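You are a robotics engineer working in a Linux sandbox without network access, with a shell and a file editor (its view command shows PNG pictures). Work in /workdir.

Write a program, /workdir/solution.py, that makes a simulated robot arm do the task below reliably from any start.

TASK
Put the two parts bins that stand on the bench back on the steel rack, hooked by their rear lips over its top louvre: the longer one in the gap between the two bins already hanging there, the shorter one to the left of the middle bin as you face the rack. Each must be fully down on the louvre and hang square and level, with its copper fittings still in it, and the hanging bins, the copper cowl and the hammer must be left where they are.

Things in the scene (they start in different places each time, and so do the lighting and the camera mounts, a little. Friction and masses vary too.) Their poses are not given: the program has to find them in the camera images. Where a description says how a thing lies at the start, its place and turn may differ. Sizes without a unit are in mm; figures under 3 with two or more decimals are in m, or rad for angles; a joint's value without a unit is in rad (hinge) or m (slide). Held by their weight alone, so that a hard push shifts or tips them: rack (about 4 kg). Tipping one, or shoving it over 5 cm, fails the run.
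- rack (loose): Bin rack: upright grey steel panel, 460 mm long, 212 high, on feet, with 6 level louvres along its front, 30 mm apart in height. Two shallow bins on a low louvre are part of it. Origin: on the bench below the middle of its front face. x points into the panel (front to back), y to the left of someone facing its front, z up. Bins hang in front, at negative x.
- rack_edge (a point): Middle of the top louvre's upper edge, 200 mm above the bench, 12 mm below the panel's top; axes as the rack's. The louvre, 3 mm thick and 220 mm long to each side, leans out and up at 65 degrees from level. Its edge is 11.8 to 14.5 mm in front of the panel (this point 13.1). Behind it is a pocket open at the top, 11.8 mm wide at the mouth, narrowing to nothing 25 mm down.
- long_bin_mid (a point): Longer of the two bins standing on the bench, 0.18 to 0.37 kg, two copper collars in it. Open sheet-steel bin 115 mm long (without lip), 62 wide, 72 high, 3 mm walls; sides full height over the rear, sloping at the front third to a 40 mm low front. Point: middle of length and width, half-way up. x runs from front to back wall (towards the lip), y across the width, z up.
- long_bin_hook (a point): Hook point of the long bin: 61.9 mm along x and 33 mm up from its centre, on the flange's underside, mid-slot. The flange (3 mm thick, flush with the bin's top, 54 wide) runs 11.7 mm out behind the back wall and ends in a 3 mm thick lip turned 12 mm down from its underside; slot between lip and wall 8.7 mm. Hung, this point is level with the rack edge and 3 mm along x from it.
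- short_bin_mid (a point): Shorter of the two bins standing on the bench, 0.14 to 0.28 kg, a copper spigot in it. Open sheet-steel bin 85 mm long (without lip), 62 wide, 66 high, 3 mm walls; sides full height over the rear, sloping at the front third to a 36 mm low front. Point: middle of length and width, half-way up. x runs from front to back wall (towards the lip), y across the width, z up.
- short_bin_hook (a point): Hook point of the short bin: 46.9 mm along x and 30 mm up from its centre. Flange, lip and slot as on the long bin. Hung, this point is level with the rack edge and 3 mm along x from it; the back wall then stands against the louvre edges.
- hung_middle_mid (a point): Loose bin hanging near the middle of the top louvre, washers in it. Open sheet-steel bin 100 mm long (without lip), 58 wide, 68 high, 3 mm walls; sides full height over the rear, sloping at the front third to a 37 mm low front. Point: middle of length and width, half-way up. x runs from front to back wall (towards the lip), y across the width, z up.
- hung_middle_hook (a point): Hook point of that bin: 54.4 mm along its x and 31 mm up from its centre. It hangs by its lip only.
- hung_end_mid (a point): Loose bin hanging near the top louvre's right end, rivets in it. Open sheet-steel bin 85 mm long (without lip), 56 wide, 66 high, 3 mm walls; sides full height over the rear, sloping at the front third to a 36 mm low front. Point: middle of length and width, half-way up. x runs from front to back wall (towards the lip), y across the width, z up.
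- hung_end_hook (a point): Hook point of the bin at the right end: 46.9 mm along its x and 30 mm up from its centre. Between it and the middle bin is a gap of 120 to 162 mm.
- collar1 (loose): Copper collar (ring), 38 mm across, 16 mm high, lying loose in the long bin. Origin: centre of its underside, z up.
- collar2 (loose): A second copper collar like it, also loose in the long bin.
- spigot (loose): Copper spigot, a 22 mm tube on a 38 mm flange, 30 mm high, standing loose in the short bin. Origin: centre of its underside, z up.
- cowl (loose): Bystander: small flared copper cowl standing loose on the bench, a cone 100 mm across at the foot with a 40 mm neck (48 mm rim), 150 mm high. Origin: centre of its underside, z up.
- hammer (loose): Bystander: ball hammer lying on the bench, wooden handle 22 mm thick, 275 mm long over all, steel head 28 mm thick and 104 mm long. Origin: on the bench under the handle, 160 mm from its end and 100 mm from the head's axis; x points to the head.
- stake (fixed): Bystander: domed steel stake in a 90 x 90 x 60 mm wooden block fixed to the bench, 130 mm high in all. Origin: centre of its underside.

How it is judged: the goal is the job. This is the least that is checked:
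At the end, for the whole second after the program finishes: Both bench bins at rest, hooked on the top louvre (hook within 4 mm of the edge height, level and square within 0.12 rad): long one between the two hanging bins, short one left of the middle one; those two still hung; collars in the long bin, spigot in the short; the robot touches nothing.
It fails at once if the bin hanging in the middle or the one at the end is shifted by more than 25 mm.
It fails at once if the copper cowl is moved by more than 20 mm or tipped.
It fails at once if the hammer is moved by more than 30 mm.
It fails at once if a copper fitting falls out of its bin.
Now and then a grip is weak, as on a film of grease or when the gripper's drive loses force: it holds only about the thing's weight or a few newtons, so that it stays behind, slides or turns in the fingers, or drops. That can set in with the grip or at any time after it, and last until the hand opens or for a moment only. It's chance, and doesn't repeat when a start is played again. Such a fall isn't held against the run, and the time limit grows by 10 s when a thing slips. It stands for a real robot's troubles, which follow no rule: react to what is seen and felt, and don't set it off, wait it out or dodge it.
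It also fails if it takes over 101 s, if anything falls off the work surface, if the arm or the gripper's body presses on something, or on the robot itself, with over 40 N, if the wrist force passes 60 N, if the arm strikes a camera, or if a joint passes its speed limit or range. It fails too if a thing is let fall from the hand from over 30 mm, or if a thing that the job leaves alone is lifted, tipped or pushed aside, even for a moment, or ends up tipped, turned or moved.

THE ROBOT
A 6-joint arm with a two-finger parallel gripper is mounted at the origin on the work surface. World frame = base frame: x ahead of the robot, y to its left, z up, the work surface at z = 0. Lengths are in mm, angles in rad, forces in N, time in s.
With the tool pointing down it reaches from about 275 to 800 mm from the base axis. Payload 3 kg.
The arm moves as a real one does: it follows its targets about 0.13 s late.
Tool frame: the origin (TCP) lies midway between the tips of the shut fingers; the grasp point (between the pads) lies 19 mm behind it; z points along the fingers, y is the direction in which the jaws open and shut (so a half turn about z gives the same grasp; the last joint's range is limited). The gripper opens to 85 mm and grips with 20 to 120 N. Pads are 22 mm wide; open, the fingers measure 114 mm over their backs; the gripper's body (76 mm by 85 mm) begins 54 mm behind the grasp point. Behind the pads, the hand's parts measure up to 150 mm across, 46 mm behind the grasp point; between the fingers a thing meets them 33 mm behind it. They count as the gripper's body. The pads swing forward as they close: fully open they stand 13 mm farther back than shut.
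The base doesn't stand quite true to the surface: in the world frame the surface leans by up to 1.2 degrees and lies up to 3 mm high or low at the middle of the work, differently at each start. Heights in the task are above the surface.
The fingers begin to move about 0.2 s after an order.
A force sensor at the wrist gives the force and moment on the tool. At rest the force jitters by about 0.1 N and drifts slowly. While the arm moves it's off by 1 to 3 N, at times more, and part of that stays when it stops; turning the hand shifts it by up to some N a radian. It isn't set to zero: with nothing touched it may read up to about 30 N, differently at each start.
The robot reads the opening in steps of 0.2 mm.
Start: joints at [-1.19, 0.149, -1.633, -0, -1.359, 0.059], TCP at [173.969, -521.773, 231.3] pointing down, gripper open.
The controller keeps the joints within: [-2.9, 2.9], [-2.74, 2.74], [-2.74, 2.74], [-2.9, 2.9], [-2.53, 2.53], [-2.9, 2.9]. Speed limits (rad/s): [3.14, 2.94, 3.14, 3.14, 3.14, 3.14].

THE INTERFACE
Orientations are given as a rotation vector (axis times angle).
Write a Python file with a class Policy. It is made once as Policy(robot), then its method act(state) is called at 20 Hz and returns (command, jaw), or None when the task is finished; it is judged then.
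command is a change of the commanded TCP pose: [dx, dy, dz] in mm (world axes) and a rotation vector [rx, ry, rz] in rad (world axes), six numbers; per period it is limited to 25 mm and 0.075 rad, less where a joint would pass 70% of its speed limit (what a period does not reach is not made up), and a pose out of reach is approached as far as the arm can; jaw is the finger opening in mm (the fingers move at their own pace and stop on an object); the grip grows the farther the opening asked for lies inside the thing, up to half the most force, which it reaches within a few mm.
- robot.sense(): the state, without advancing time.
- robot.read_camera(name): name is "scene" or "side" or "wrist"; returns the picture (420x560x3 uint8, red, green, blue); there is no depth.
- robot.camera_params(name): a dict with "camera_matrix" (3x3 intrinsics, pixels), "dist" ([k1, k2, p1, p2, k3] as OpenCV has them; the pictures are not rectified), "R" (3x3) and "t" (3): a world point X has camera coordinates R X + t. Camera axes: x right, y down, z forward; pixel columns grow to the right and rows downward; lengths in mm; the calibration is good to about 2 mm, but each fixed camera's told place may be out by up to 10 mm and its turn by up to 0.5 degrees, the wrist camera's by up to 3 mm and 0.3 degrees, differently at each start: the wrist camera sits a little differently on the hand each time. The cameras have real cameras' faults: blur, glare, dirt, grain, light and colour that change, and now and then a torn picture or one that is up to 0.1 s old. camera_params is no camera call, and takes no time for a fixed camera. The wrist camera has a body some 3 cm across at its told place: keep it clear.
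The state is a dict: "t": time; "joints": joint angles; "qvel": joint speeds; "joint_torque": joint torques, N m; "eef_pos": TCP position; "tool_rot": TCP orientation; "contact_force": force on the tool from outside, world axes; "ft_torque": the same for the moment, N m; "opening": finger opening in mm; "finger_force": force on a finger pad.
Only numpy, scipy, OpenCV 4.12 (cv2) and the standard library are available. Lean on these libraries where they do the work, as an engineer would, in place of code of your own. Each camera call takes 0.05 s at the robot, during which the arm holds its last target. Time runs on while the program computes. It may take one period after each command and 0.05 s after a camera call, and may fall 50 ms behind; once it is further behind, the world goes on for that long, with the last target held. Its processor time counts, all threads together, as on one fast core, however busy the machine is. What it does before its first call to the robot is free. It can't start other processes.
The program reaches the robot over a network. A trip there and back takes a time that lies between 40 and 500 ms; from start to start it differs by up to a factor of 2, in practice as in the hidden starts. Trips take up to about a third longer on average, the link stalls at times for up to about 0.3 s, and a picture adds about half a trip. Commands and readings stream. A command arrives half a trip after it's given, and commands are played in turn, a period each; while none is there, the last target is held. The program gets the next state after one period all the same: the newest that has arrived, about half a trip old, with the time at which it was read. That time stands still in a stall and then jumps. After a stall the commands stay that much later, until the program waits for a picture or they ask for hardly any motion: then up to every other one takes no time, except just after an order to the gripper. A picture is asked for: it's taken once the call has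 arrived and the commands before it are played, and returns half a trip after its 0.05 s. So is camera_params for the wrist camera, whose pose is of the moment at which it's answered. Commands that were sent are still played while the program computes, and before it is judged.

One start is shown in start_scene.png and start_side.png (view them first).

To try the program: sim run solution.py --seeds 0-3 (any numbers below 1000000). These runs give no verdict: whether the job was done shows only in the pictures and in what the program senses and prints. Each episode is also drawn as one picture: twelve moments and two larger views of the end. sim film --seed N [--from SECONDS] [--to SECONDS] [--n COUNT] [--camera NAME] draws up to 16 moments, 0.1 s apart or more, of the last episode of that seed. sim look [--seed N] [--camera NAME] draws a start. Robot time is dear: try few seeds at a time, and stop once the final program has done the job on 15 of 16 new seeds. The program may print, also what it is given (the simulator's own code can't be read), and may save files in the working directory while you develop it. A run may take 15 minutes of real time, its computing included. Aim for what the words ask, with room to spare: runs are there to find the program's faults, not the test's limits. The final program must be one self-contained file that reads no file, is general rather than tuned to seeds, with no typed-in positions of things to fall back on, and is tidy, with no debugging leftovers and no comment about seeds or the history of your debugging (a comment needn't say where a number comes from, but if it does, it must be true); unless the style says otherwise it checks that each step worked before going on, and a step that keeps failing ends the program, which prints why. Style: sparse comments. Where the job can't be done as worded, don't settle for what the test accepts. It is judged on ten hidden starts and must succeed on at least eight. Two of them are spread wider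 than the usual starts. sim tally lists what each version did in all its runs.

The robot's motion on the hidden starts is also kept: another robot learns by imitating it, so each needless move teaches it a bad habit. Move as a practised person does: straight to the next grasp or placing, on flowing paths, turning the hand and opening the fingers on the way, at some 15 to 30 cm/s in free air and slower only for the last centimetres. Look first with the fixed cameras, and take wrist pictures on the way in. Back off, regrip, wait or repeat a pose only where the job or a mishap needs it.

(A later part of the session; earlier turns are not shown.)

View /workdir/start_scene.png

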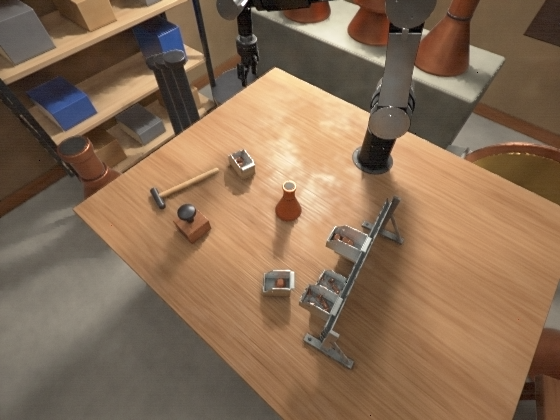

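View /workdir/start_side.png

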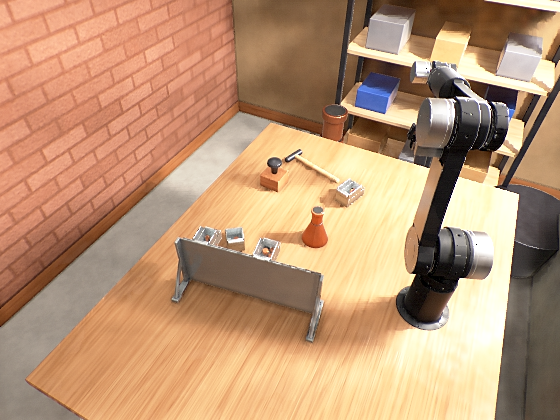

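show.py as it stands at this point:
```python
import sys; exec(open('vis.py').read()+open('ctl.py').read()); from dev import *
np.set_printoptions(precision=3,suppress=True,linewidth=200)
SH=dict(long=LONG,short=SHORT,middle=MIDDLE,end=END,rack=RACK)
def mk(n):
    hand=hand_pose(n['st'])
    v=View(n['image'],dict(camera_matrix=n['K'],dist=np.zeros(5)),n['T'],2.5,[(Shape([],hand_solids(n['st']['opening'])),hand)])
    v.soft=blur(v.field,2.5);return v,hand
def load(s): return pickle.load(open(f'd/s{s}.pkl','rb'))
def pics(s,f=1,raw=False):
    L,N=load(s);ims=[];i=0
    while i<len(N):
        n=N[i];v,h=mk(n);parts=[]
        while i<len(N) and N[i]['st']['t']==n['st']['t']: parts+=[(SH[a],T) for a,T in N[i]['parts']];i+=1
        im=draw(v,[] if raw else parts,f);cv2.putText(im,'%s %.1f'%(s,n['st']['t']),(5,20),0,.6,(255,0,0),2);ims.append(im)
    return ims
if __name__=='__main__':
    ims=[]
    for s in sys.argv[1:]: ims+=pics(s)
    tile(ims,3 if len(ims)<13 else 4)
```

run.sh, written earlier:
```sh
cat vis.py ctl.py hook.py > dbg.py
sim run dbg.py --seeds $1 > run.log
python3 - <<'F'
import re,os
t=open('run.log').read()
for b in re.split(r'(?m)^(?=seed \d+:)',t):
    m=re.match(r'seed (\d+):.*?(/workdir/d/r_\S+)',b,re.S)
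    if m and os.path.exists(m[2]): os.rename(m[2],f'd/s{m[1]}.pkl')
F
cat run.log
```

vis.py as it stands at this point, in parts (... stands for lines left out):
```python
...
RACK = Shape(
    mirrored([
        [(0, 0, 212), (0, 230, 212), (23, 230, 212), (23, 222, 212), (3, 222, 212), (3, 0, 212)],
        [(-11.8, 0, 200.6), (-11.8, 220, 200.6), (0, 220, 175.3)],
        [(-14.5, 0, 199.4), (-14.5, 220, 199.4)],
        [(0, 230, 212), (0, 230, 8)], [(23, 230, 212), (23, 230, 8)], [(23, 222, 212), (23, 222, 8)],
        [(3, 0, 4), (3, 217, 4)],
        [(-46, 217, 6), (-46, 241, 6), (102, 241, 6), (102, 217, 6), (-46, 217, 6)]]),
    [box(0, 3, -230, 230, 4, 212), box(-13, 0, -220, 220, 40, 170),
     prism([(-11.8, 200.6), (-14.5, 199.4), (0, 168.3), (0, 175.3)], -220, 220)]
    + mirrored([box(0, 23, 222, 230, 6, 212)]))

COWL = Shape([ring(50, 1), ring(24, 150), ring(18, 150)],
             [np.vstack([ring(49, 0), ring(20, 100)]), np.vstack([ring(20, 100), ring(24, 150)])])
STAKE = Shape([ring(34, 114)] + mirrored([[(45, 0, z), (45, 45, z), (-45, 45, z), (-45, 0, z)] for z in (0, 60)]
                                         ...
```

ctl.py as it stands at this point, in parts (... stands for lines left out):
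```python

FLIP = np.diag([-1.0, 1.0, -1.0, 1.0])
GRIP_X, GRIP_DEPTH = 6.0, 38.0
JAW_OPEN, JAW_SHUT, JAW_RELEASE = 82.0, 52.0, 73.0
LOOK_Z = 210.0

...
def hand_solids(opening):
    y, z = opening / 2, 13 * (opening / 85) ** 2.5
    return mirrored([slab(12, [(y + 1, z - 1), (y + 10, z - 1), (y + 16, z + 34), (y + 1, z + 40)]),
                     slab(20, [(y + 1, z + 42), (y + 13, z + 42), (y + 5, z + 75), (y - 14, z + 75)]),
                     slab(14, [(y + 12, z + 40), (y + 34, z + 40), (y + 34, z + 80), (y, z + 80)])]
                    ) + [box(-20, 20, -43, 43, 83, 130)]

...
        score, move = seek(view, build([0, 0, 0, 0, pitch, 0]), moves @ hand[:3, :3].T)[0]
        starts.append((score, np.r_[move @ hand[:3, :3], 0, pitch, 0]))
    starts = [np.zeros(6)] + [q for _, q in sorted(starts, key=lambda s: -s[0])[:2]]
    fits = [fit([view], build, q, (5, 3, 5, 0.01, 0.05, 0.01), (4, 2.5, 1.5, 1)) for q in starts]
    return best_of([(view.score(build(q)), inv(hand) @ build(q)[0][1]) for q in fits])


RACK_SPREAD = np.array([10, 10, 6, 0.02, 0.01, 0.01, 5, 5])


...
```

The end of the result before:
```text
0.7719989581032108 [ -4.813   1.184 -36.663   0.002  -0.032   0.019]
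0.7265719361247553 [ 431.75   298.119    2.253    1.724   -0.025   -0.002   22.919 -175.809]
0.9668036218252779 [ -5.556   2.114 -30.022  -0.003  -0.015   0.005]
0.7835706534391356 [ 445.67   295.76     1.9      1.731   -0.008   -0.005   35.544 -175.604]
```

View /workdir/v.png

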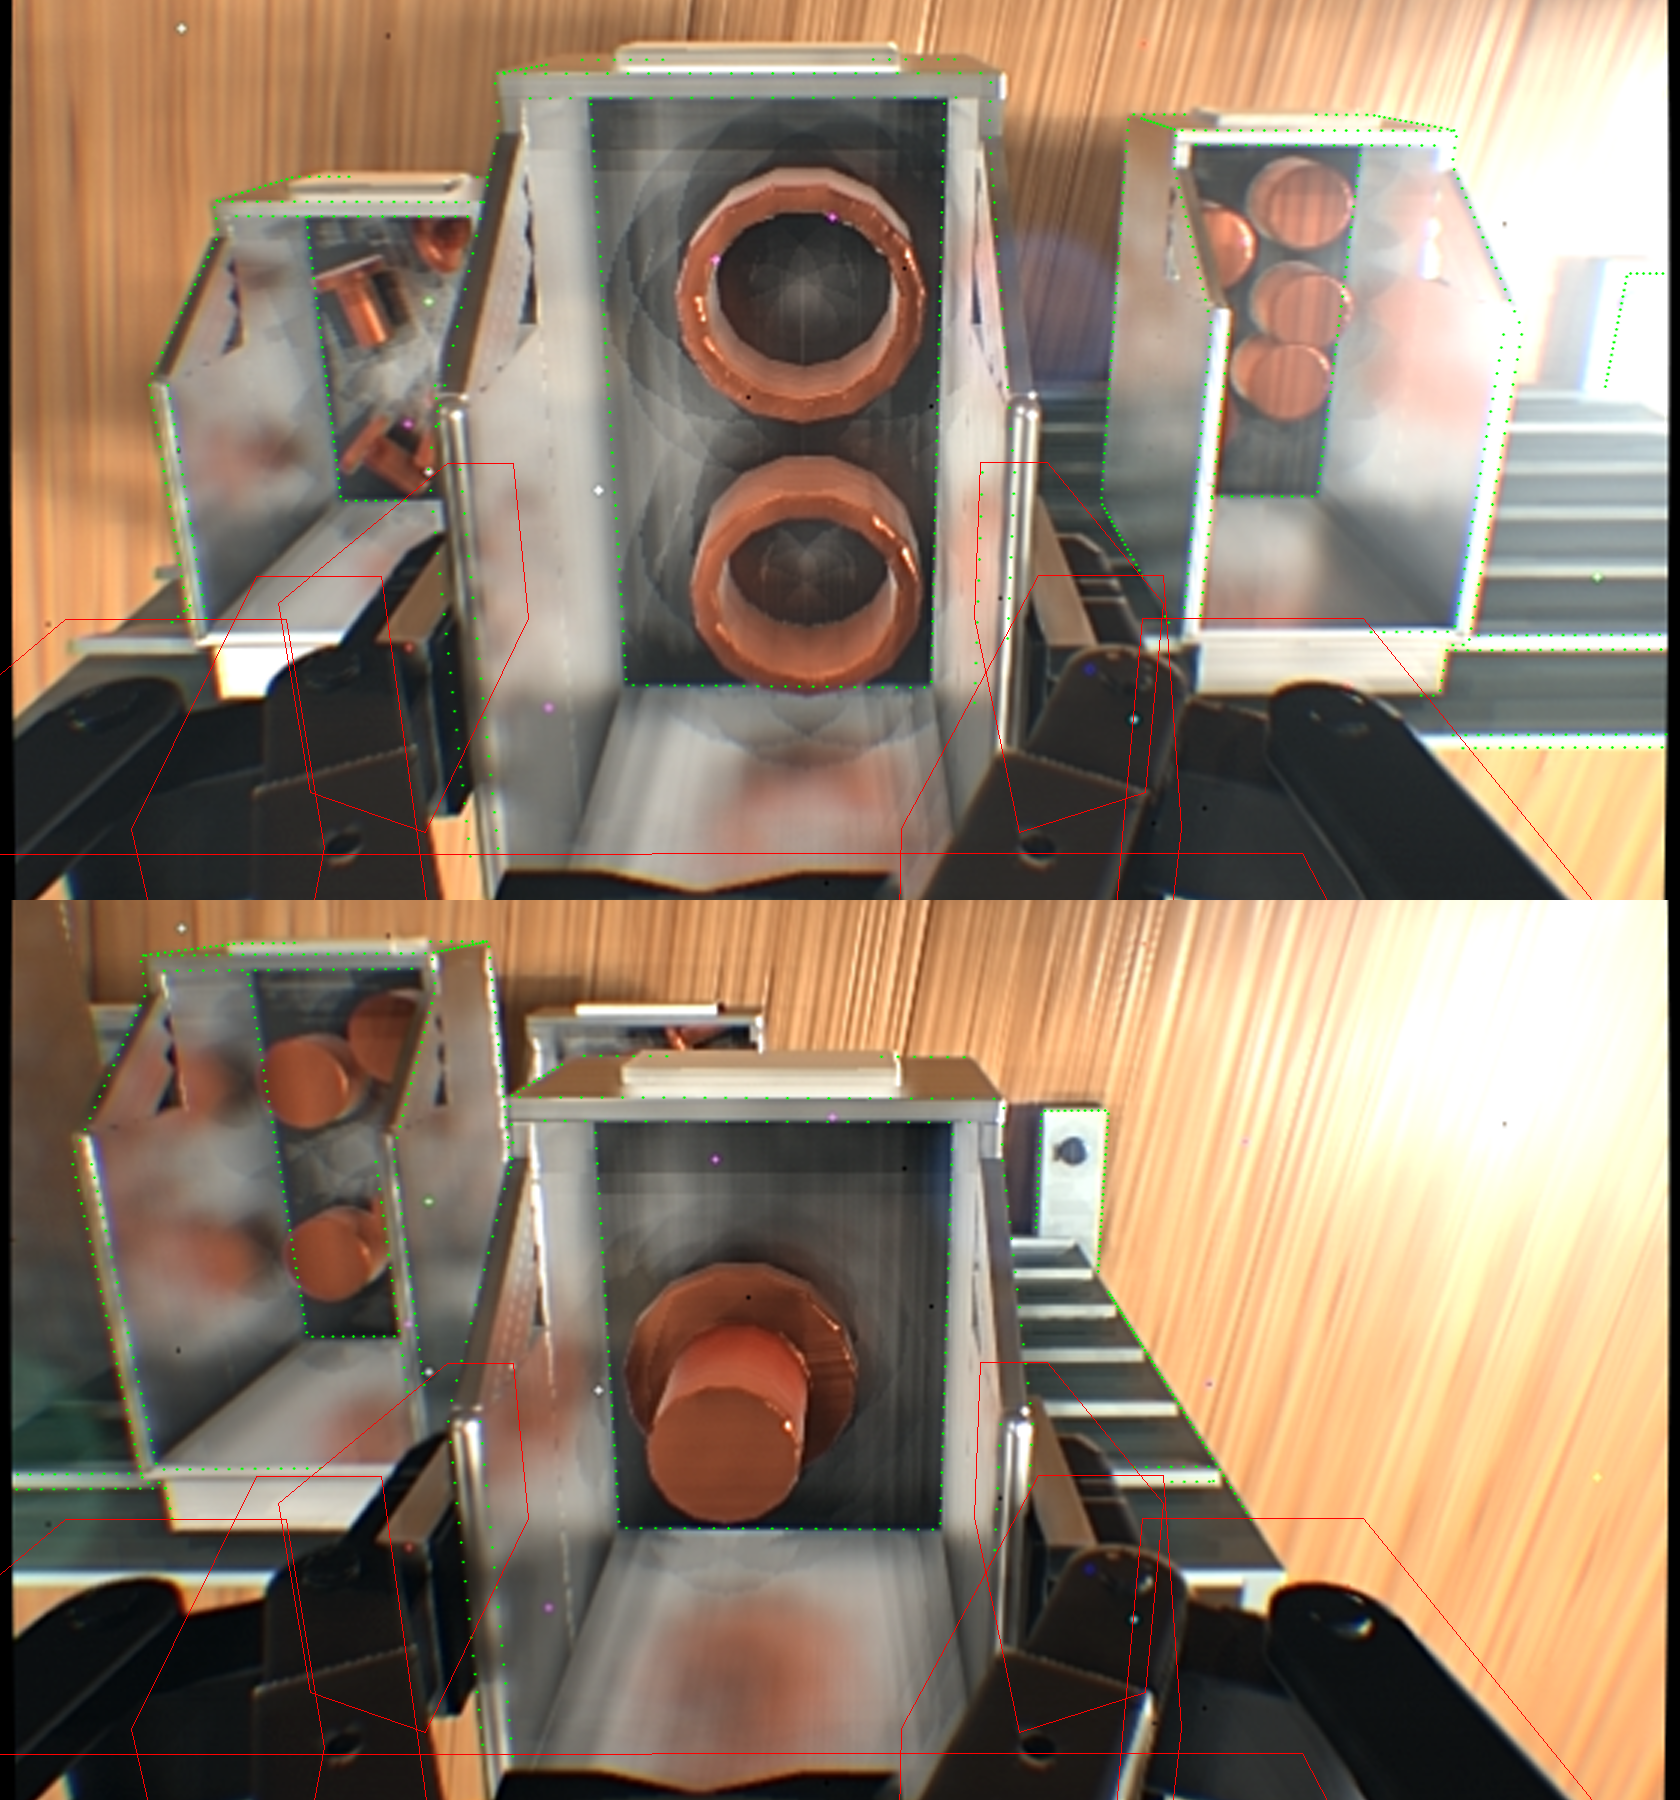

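```bash
cd /workdir; python3 - <<'E'
s=open('vis.py').read()
s=s.replace("""        [(-11.8, 0, 200.6), (-11.8, 220, 200.6), (0, 220, 175.3)],
        [(-14.5, 0, 199.4), (-14.5, 220, 199.4)],
""","""        [(-11.8, 0, 200.6), (-11.8, 220, 200.6), (0, 220, 175.3)],
        [(-14.5, 0, 199.4), (-14.5, 220, 199.4)],
""")
s=s.replace("""COWL = Shape(""","""LOWER_LOUVRES = Shape([[(x, -220, z - drop), (x, 220, z - drop)] for drop in (30, 60, 90)
                       for x, z in ((-11.8, 200.6), (-14.5, 199.4))], [box(-1, 0, -220, 220, 40, 170)])
LOW_BINS = Shape([], [box(-90, 0, -130, 130, 0, 85)])
COWL = Shape(""")
s=s.replace("box(-13, 0, -220, 220, 40, 170)","box(-9, 0, -220, 220, 40, 170)")
open('vis.py','w').write(s)

s=open('ctl.py').read()
s=s.replace("""                     slab(20, [(y + 1, z + 42), (y + 13, z + 42), (y + 5, z + 75), (y - 14, z + 75)]),
                     slab(14, [(y + 12, z + 40), (y + 34, z + 40), (y + 34, z + 80), (y, z + 80)])]""",
"""                     slab(18, [(y + 1, z + 46), (y + 13, z + 46), (y + 5, z + 75), (y - 14, z + 75)]),
                     slab(13, [(y + 12, z + 44), (y + 34, z + 44), (y + 34, z + 62), (y + 5, z + 90)])]""")
s=s.replace("JAW_OPEN, JAW_SHUT, JAW_RELEASE = 82.0, 52.0, 73.0","JAW_OPEN, JAW_SHUT, JAW_RELEASE = 82.0, 52.0, 75.0")
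s=s.replace("(5, 3, 5, 0.01, 0.05, 0.01)","(5, 3, 5, 0.003, 0.05, 0.001)")
a=s.index("RACK_SPREAD =")
s=s[:a]+'''RACK_SPREAD = np.array([10, 10, 6, 0.02, 0.005, 0.005, 5, 5])


def rack_details(q):
    return rack_parts(q) + [(LOWER_LOUVRES, pose(*q[:6]))]


def locate_rack(view, q, reach):
    """Score and coordinates of the rack, known beforehand to within reach."""
    r = np.arange(-reach, reach + 1, 2)
    moves = seek(view, rack_parts(q), translations(r, r, r[::2] / 2), count=3)
    fits = [fit([view], rack_parts, q + np.r_[move, np.zeros(5)], RACK_SPREAD, (6, 4, 2.5)) for _, move in moves]
    fits = [fit([view], rack_details, f, RACK_SPREAD, (2, 1.3, 1)) for f in fits]
    return best_of([(view.score(rack_details(f)), f) for f in fits])


# ---------------------------------------------------------------- the job

SEEN_AFAR, SEEN_CLOSE = 0.2, 0.45
TRIES = 4


class Mishap(Exception):
    """A step did not work."""


class Policy:
    def __init__(self, robot):
        self.robot = robot
        self.state = None
        self.steps = self.job()

    def act(self, state):
        self.state = state
        return next(self.steps, None)

    def job(self):
        self.target, self.jaw = reachable(hand_pose(self.state)), JAW_OPEN
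        self.survey()
        for shape in sorted(self.bins, key=lambda s: np.linalg.norm(self.bins[s][:3, 3] - self.target[:3])):
            for _ in range(TRIES):
                try:
                    grip = yield from self.pick(shape)
                    yield from self.hang(shape, grip)
                    break
                except Mishap as why:
                    print(f'The {shape.name} bin: {why}.')
            else:
                print(f'Stopped: the {shape.name} bin could not be hung in {TRIES} tries.')
                return

    # moving

    def command(self, target):
        turn = Rotation.from_matrix(pose(*target)[:3, :3] @ pose(*self.target)[:3, :3].T).as_rotvec()
        step = np.r_[target[:3] - self.target[:3], turn]
        self.target = np.array(target)
        return step, self.jaw

    def move(self, *corners, radius=60, **speeds):
        for target in timed(rounded([self.target, *corners], radius), **speeds):
            yield self.command(target)

    def hold(self, seconds):
        for _ in range(round(seconds / DT)):
            yield self.command(self.target)

    def holding(self):
        return self.state['opening'] > JAW_SHUT + 5 and self.state['finger_force'] > 0.2

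    def carry(self, *corners, **options):
        for step in self.move(*corners, **options):
            yield step
            if not self.holding():
                raise Mishap('it slipped out of the fingers')

    def clear_route(self, routes, points, shape, enough, radius=60):
        obstacles = rack_parts(self.rack) + self.bystanders + [(LOW_BINS, pose(*self.rack[:6]))]
        obstacles += [part for part in self.bins.items() if part[0] is not shape]
        gap = lambda route: clearance(points, rounded([self.target, *route], radius)[::-12], obstacles)
        return clearest(routes, gap, enough)

    # looking

    def look(self):
        yield from self.hold(0.1)
        image = self.robot.read_camera('wrist')
        self.state = self.robot.sense()
        hand = hand_pose(self.state)
        fingers = Shape([], hand_solids(self.state['opening']))
        view = View(image, self.lens, inv(hand @ self.mount), 2.5, [(fingers, hand)])
        view.soft = blur(view.field, 2.5)
        return view, hand

    def survey(self):
        views = [fixed_view(self.robot.read_camera(n), self.robot.camera_params(n)) for n in ('scene', 'side')]
        self.lens = self.robot.camera_params('wrist')
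        camera = np.eye(4)
        camera[:3, :3], camera[:3, 3] = self.lens['R'], self.lens['t']
        self.mount = inv(camera @ hand_pose(self.robot.sense()))
        self.rack = align(views, find_rack(views))
        self.bystanders = find_bystanders(views, rack_parts(self.rack))
        found = find_bins(views, (LONG, SHORT), rack_parts(self.rack) + self.bystanders)
        self.bins = {shape: pose(q[0], q[1], 0, q[2]) for shape, (_, q) in zip((LONG, SHORT), found)}

    def slot(self, shape):
        middle, end = self.rack[6:]
        if shape is LONG:
            y = (middle - MIDDLE.width / 2 + end + END.width / 2) / 2
        else:
            y = middle + MIDDLE.width / 2 + 36 + shape.width / 2
        return pose(*self.rack[:6]) @ shape.hung(y)

    # the steps

    def pick(self, shape):
        """Grips a bin across its rear half; returns its pose in the hand's frame."""
        grasp = pose(GRIP_X, 0, shape.height - GRIP_DEPTH)
        above = reachable(self.bins[shape] @ grasp)
        above[2], above[4:] = LOOK_Z, 0
        self.jaw = JAW_OPEN
        yield from self.move(above)
        view, _ = yield from self.look()
        score, T = locate_standing(view, shape, self.bins[shape], np.radians([-10, -5, 0, 5, 10]), 30)
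        self.note('stand', view, [(shape, T)], score, coords(T))
        self.bins[shape] = T
        down = reachable(T @ grasp)
        down[4:] = 0
        routes = [[raised(down, 80), down]]
        for dx in (-20, 20, -40, 40, -60, 60):
            beside = reachable(pose(*down) @ pose(dx))
            routes.append([raised(beside, 150), raised(beside, 8), down])
        route = self.clear_route(routes, hand_points(JAW_OPEN, self.mount[:3, 3]), shape, 8, 30)
        yield from self.move(*route, radius=30, end_speed=80)
        yield from self.close()
        return inv(pose(*raised(down, 2))) @ T

    def close(self):
        """The hand rises a little as the pads swing forward, so that they don't press the bin down."""
        self.jaw = JAW_SHUT
        for i in range(40):
            yield self.command(raised(self.target, 0.7 * (2 <= i < 9)))
            if i >= 9 and self.holding() and self.state['finger_force'] > 30:
                return
        raise Mishap('the fingers got no firm grip')

    def hang(self, shape, grip):
        def over(dx, dz):
            return reachable(pose(0, 0, dz) @ self.slot(shape) @ pose(dx) @ inv(grip))

        goal = over(-6, 90)
        away = -pose(*self.rack[:6])[:3, 0]
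        routes = [[self.target + np.r_[away * back + (0, 0, z - self.target[2]), 0, 0, 0], goal]
                  for back in (0, 40, 80) for z in (120, 170, 220, 265)]
        points = np.vstack([hand_points(shape.width, self.mount[:3, 3]), apply(grip, shape.samples(15)[0])])
        yield from self.carry(*self.clear_route(routes, points, shape, 14), start_speed=100)

        first, hand = yield from self.look()
        score, grip = locate_held(first, shape, hand, grip, np.arange(-0.3, 0.31, 0.1))
        self.note('held', first, [(shape, hand @ grip)], score, coords(grip))
        first.screens.append((shape, hand @ grip))
        score, self.rack = locate_rack(first, self.rack, 16)
        self.note('rack', first, rack_parts(self.rack), score, self.rack, coords(self.slot(shape) @ shape.hook))

        yield from self.carry(over(-6, 22), end_speed=100)
        view, hand = yield from self.look()
        score, grip = locate_held(view, shape, hand, grip, [0])
        self.note('held', view, [(shape, hand @ grip)], score, coords(grip))
        view.screens.append((shape, hand @ grip))
        self.rack = fit([first, view], rack_details, self.rack, RACK_SPREAD, (2, 1.3, 1))
        self.note('rack', view, rack_parts(self.rack), view.score(rack_parts(self.rack)), self.rack, coords(self.slot(shape) @ shape.hook))

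        free = self.state['contact_force']
        axes = pose(*self.rack[:6])[:3, :3]
        yield from self.carry(over(-3.5, 15), over(-3, 9), over(-0.8, 3), radius=4, start_speed=60, end_speed=25)
        for i in range(40):
            force = (self.state['contact_force'] - free) @ axes
            if force[2] > 7:
                break
            yield self.command(self.target + np.r_[axes @ (0.01 * force[0], 0, -0.25), 0, 0, 0])
        print('seat', i, force, coords(inv(self.slot(shape) @ shape.hook) @ hand_pose(self.state) @ grip @ shape.hook))
        self.jaw = JAW_RELEASE
        yield from self.hold(0.5)
        yield from self.move(raised(self.target, 75), start_speed=70)
        view, _ = yield from self.look()
        q = fit([view], lambda q: [(shape, self.slot(shape) @ pose(*q))], np.zeros(6), (3, 3, 3, .03, .03, .03), (4, 2.5, 1.5, 1))
        self.bins[shape] = self.slot(shape) @ pose(*q)
        self.note('hung', view, [(shape, self.bins[shape])], view.score([(shape, self.bins[shape])]), coords(inv(shape.hook) @ pose(*q) @ shape.hook))
'''
open('ctl.py','w').write(s)
E
bash run.sh 4-7; python3 show.py 4 5; cp v.png v2.png; python3 show.py 6 7
```

View /workdir/v2.png

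View /workdir/v.png

```text
seed 4: ran (32.55 s, 3.26 s of it while the program computed)
  peaks (forces smoothed over 0.04 s; joint_speed as a share of its limit): {'wrist_N': 24.11, 'joint_speed': 0.29}
  printed:
    /workdir/d/r_1799224262088083456.pkl
    6.1 stand 1.0581135854220032 [ 556.312 -306.541   -1.085    1.587   -0.002    0.001]
    11.6 held 0.7642991371620558 [ -7.366   1.86  -33.878  -0.002  -0.001   0.002]
    11.6 rack 0.7333797089723346 [ 529.821  255.352   -1.39     1.725   -0.006    0.007   26.405 -167.572] [603.185 255.312 198.041   1.725  -0.006   0.007]
    13.6 held 0.773258168040324 [ -7.341   1.857 -34.072  -0.003  -0.001   0.002]
    13.6 rack 0.36369710910109215 [ 529.431  255.564   -1.039    1.724   -0.01     0.005   25.541 -167.908] [603.187 254.781 198.46    1.724  -0.01    0.005]
    seat 30 [-2.276  1.781  8.057] [-0.491 -0.089 -0.999 -0.    -0.    -0.   ]
    17.9 hung 0.8526010412880385 [-0.397 -0.26   0.59   0.004  0.004  0.005]
    20.1 stand 1.0003839988072045 [551.408 -35.412  -1.997   2.168  -0.006   0.009]
    25.2 held 0.9092011009058784 [ -4.753   1.847 -28.242   0.001  -0.007   0.009]
    25.2 rack 0.7028270314274486 [ 529.172  254.395   -1.309    1.726   -0.005    0.01    29.135 -167.908] [409.258 224.544 199.914   1.726  -0.005   0.01 ]
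    26.9 held 0.8838518375787746 [ -4.765   1.856 -28.246   0.002  -0.007   0.009]
    26.9 rack 0.45403842903901287 [ 530.76   252.545   -0.523    1.72     0.003    0.      28.263 -167.908] [409.327 224.714 199.534   1.72    0.003   0.   ]
    seat 25 [1.567 1.319 7.453] [-0.877 -0.297  0.129  0.     0.001 -0.001]
    31.1 hung 0.9566856640735858 [-1.172 -0.383  2.032  0.012 -0.011  0.008]
seed 5: ran (38.36 s, 3.38 s of it while the program computed)
  peaks (forces smoothed over 0.04 s; joint_speed as a share of its limit): {'wrist_N': 25.86, 'joint_speed': 0.37}
  printed:
    /workdir/d/r_1799224261915038782.pkl
    6.3 stand 1.0309846725692868 [ 545.152 -293.069   -9.427    0.832   -0.009    0.001]
    The short bin: it slipped out of the fingers.
    10.6 stand 1.0358245973612819 [ 538.943 -291.673   -8.445    0.824   -0.008    0.002]
    17.1 held 0.9373385953083685 [ -5.717   2.618 -28.842  -0.001  -0.01    0.002]
    17.1 rack 0.8395597040264613 [ 484.11   372.939    3.971    1.795   -0.013   -0.004   29.214 -156.103] [364.083 332.614 203.34    1.795  -0.013  -0.004]
    18.8 held 0.8739497869638404 [ -5.507   2.696 -29.153  -0.002  -0.013   0.003]
    18.8 rack 0.6774471775927564 [ 484.429  372.42     5.002    1.796   -0.013   -0.002   30.671 -156.103] [363.44  331.745 204.639   1.796  -0.013  -0.002]
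    seat 34 [5.821 1.221 7.761] [-0.476 -0.593 -1.881  0.    -0.    -0.002]
    23.3 hung 0.9828663072084951 [-0.709 -0.666 -1.065 -0.    -0.013 -0.003]
    25.7 stand 1.045772669082012 [485.697  54.66   -4.378   2.724  -0.008  -0.011]
    31.1 held 0.90796937533427 [ -5.176   1.199 -32.293  -0.003  -0.01   -0.011]
    31.1 rack 0.4444044236111773 [ 482.162  377.61    -0.524    1.789   -0.02    -0.014   26.818 -158.434] [547.141 377.51  200.166   1.789  -0.02   -0.014]
    33.1 held 0.8832138935353032 [ -5.253   1.166 -32.023  -0.004  -0.009  -0.012]
    33.1 rack 0.40633130264989936 [ 482.984  376.169    1.432    1.788   -0.013   -0.022   25.219 -157.737] [546.604 377.108 202.704   1.788  -0.013  -0.022]
    seat 20 [-9.396  1.112  7.41 ] [-2.392 -0.177  1.481 -0.001  0.002  0.001]
    36.9 hung 0.9904544654411795 [-3.774  0.455  2.37   0.004 -0.026  0.007]
seed 6: ran (38.65 s, 3.27 s of it while the program computed)
  peaks (forces smoothed over 0.04 s; joint_speed as a share of its limit): {'wrist_N': 27.18, 'joint_speed': 0.3}
  printed:
    /workdir/d/r_1799224262098567933.pkl
    6.1 stand 0.8824081534782594 [ 494.977 -299.19     3.082    1.732   -0.007   -0.   ]
    The short bin: it slipped out of the fingers.
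    10.3 stand 0.8800414368552488 [ 489.626 -298.994    3.419    1.727   -0.009   -0.   ]
    16.7 held 0.5753258391162528 [ -6.052   2.751 -30.275   0.001  -0.012   0.   ]
    16.7 rack 0.7007300252672993 [ 462.868  378.365    6.832    1.823   -0.      -0.      32.175 -178.368] [341.236 336.516 206.795   1.823  -0.     -0.   ]
    18.4 held 0.6766823070378722 [ -6.037   2.74  -30.191   0.002  -0.012   0.001]
    18.4 rack 0.6108036496514763 [ 463.983  376.79     8.894    1.823    0.004   -0.001   34.38  -178.368] [339.781 335.108 208.738   1.823   0.004  -0.001]
    seat 34 [0.831 1.898 7.707] [-0.837 -0.228 -1.476  0.     0.001 -0.001]
    23.0 hung 0.7292728849869149 [-1.369 -1.075  0.006  0.003 -0.024  0.01 ]
    26.2 stand 0.982559228461332 [ 525.694 -164.97     2.606    2.582   -0.013   -0.011]
    31.9 held 0.6648577978896993 [ -1.952   2.505 -34.458   0.001  -0.08   -0.011]
    31.9 rack 0.45842577057537387 [ 443.344  374.6      4.447    1.828   -0.006    0.014   14.63  -192.054] [535.264 387.119 203.079   1.828  -0.006   0.014]
    33.8 held 0.6548173558624815 [ -1.834   2.5   -34.258   0.001  -0.084  -0.011]
    33.8 rack 0.5997892993849594 [ 447.21   375.64     6.033    1.83    -0.011    0.014   18.411 -189.183] [536.139 386.574 204.654   1.83   -0.011   0.014]
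    seat 8 [-0.227  1.346  7.678] [-1.069 -0.168  4.453  0.001  0.001 -0.001]
    37.2 hung 0.8028984078441889 [ 0.276 -1.224  3.128 -0.001 -0.02  -0.007]
seed 7: ran (34.33 s, 3.23 s of it while the program computed)
  peaks (forces smoothed over 0.04 s; joint_speed as a share of its limit): {'wrist_N': 44.32, 'joint_speed': 0.36}
  printed:
    /workdir/d/r_1799224261963164606.pkl
    5.5 stand 1.0879482314963789 [ 459.8   -307.796   -4.177    2.028   -0.011   -0.022]
    12.1 held 0.8127910124795082 [ -5.256  -0.482 -34.721  -0.     -0.016  -0.022]
    12.1 rack 0.7226183282772454 [ 443.02   408.428    8.147    1.78    -0.021   -0.008   36.615 -168.811] [509.518 407.802 208.434   1.78   -0.021  -0.008]
    13.9 held 0.35002913151503334 [  2.915  -0.626 -34.249  -0.001   0.052  -0.022]
    13.9 rack 0.00014657286098477228 [ 443.363  409.044    8.508    1.779   -0.025   -0.012   36.343 -168.759] [509.377 407.603 208.987   1.779  -0.025  -0.012]
    seat 39 [ 16.499  -0.621 -28.985] [ 4.499 -0.196 -4.426  0.     0.001 -0.   ]
    18.8 hung 0.15022675455714216 [ 0.308 -2.964  2.909  0.063  0.033  0.068]
    21.6 stand 0.9480376253442313 [614.624   2.804  -0.636   3.072  -0.     -0.018]
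    27.7 held 0.8297895954072741 [ -6.671  -0.479 -26.538   0.001   0.     -0.017]
    27.7 rack 0.8275092293477452 [ 441.572  422.367    8.759    1.798   -0.018   -0.015   38.298 -168.759] [310.843 378.164 206.481   1.798  -0.018  -0.015]
    29.3 held 0.8304129526614022 [ -6.697  -0.463 -26.608   0.002   0.     -0.017]
    29.3 rack 0.44922512155069017 [ 442.291  422.239    6.9      1.798   -0.011   -0.022   36.116 -168.759] [311.995 379.618 203.783   1.798  -0.011  -0.022]
    seat 15 [-8.85   1.293  7.082] [-2.451 -0.034  1.756 -0.     0.004  0.001]
    32.9 hung 0.9694543069231721 [-3.154  0.64   2.73   0.004 -0.017  0.011]
seed 4 drawn, picture: /workdir/pics/film_32_4.png
seed 5 drawn, picture: /workdir/pics/film_32_5.png
seed 6 drawn, picture: /workdir/pics/film_32_6.png
seed 7 drawn, picture: /workdir/pics/film_32_7.png
4 run
```

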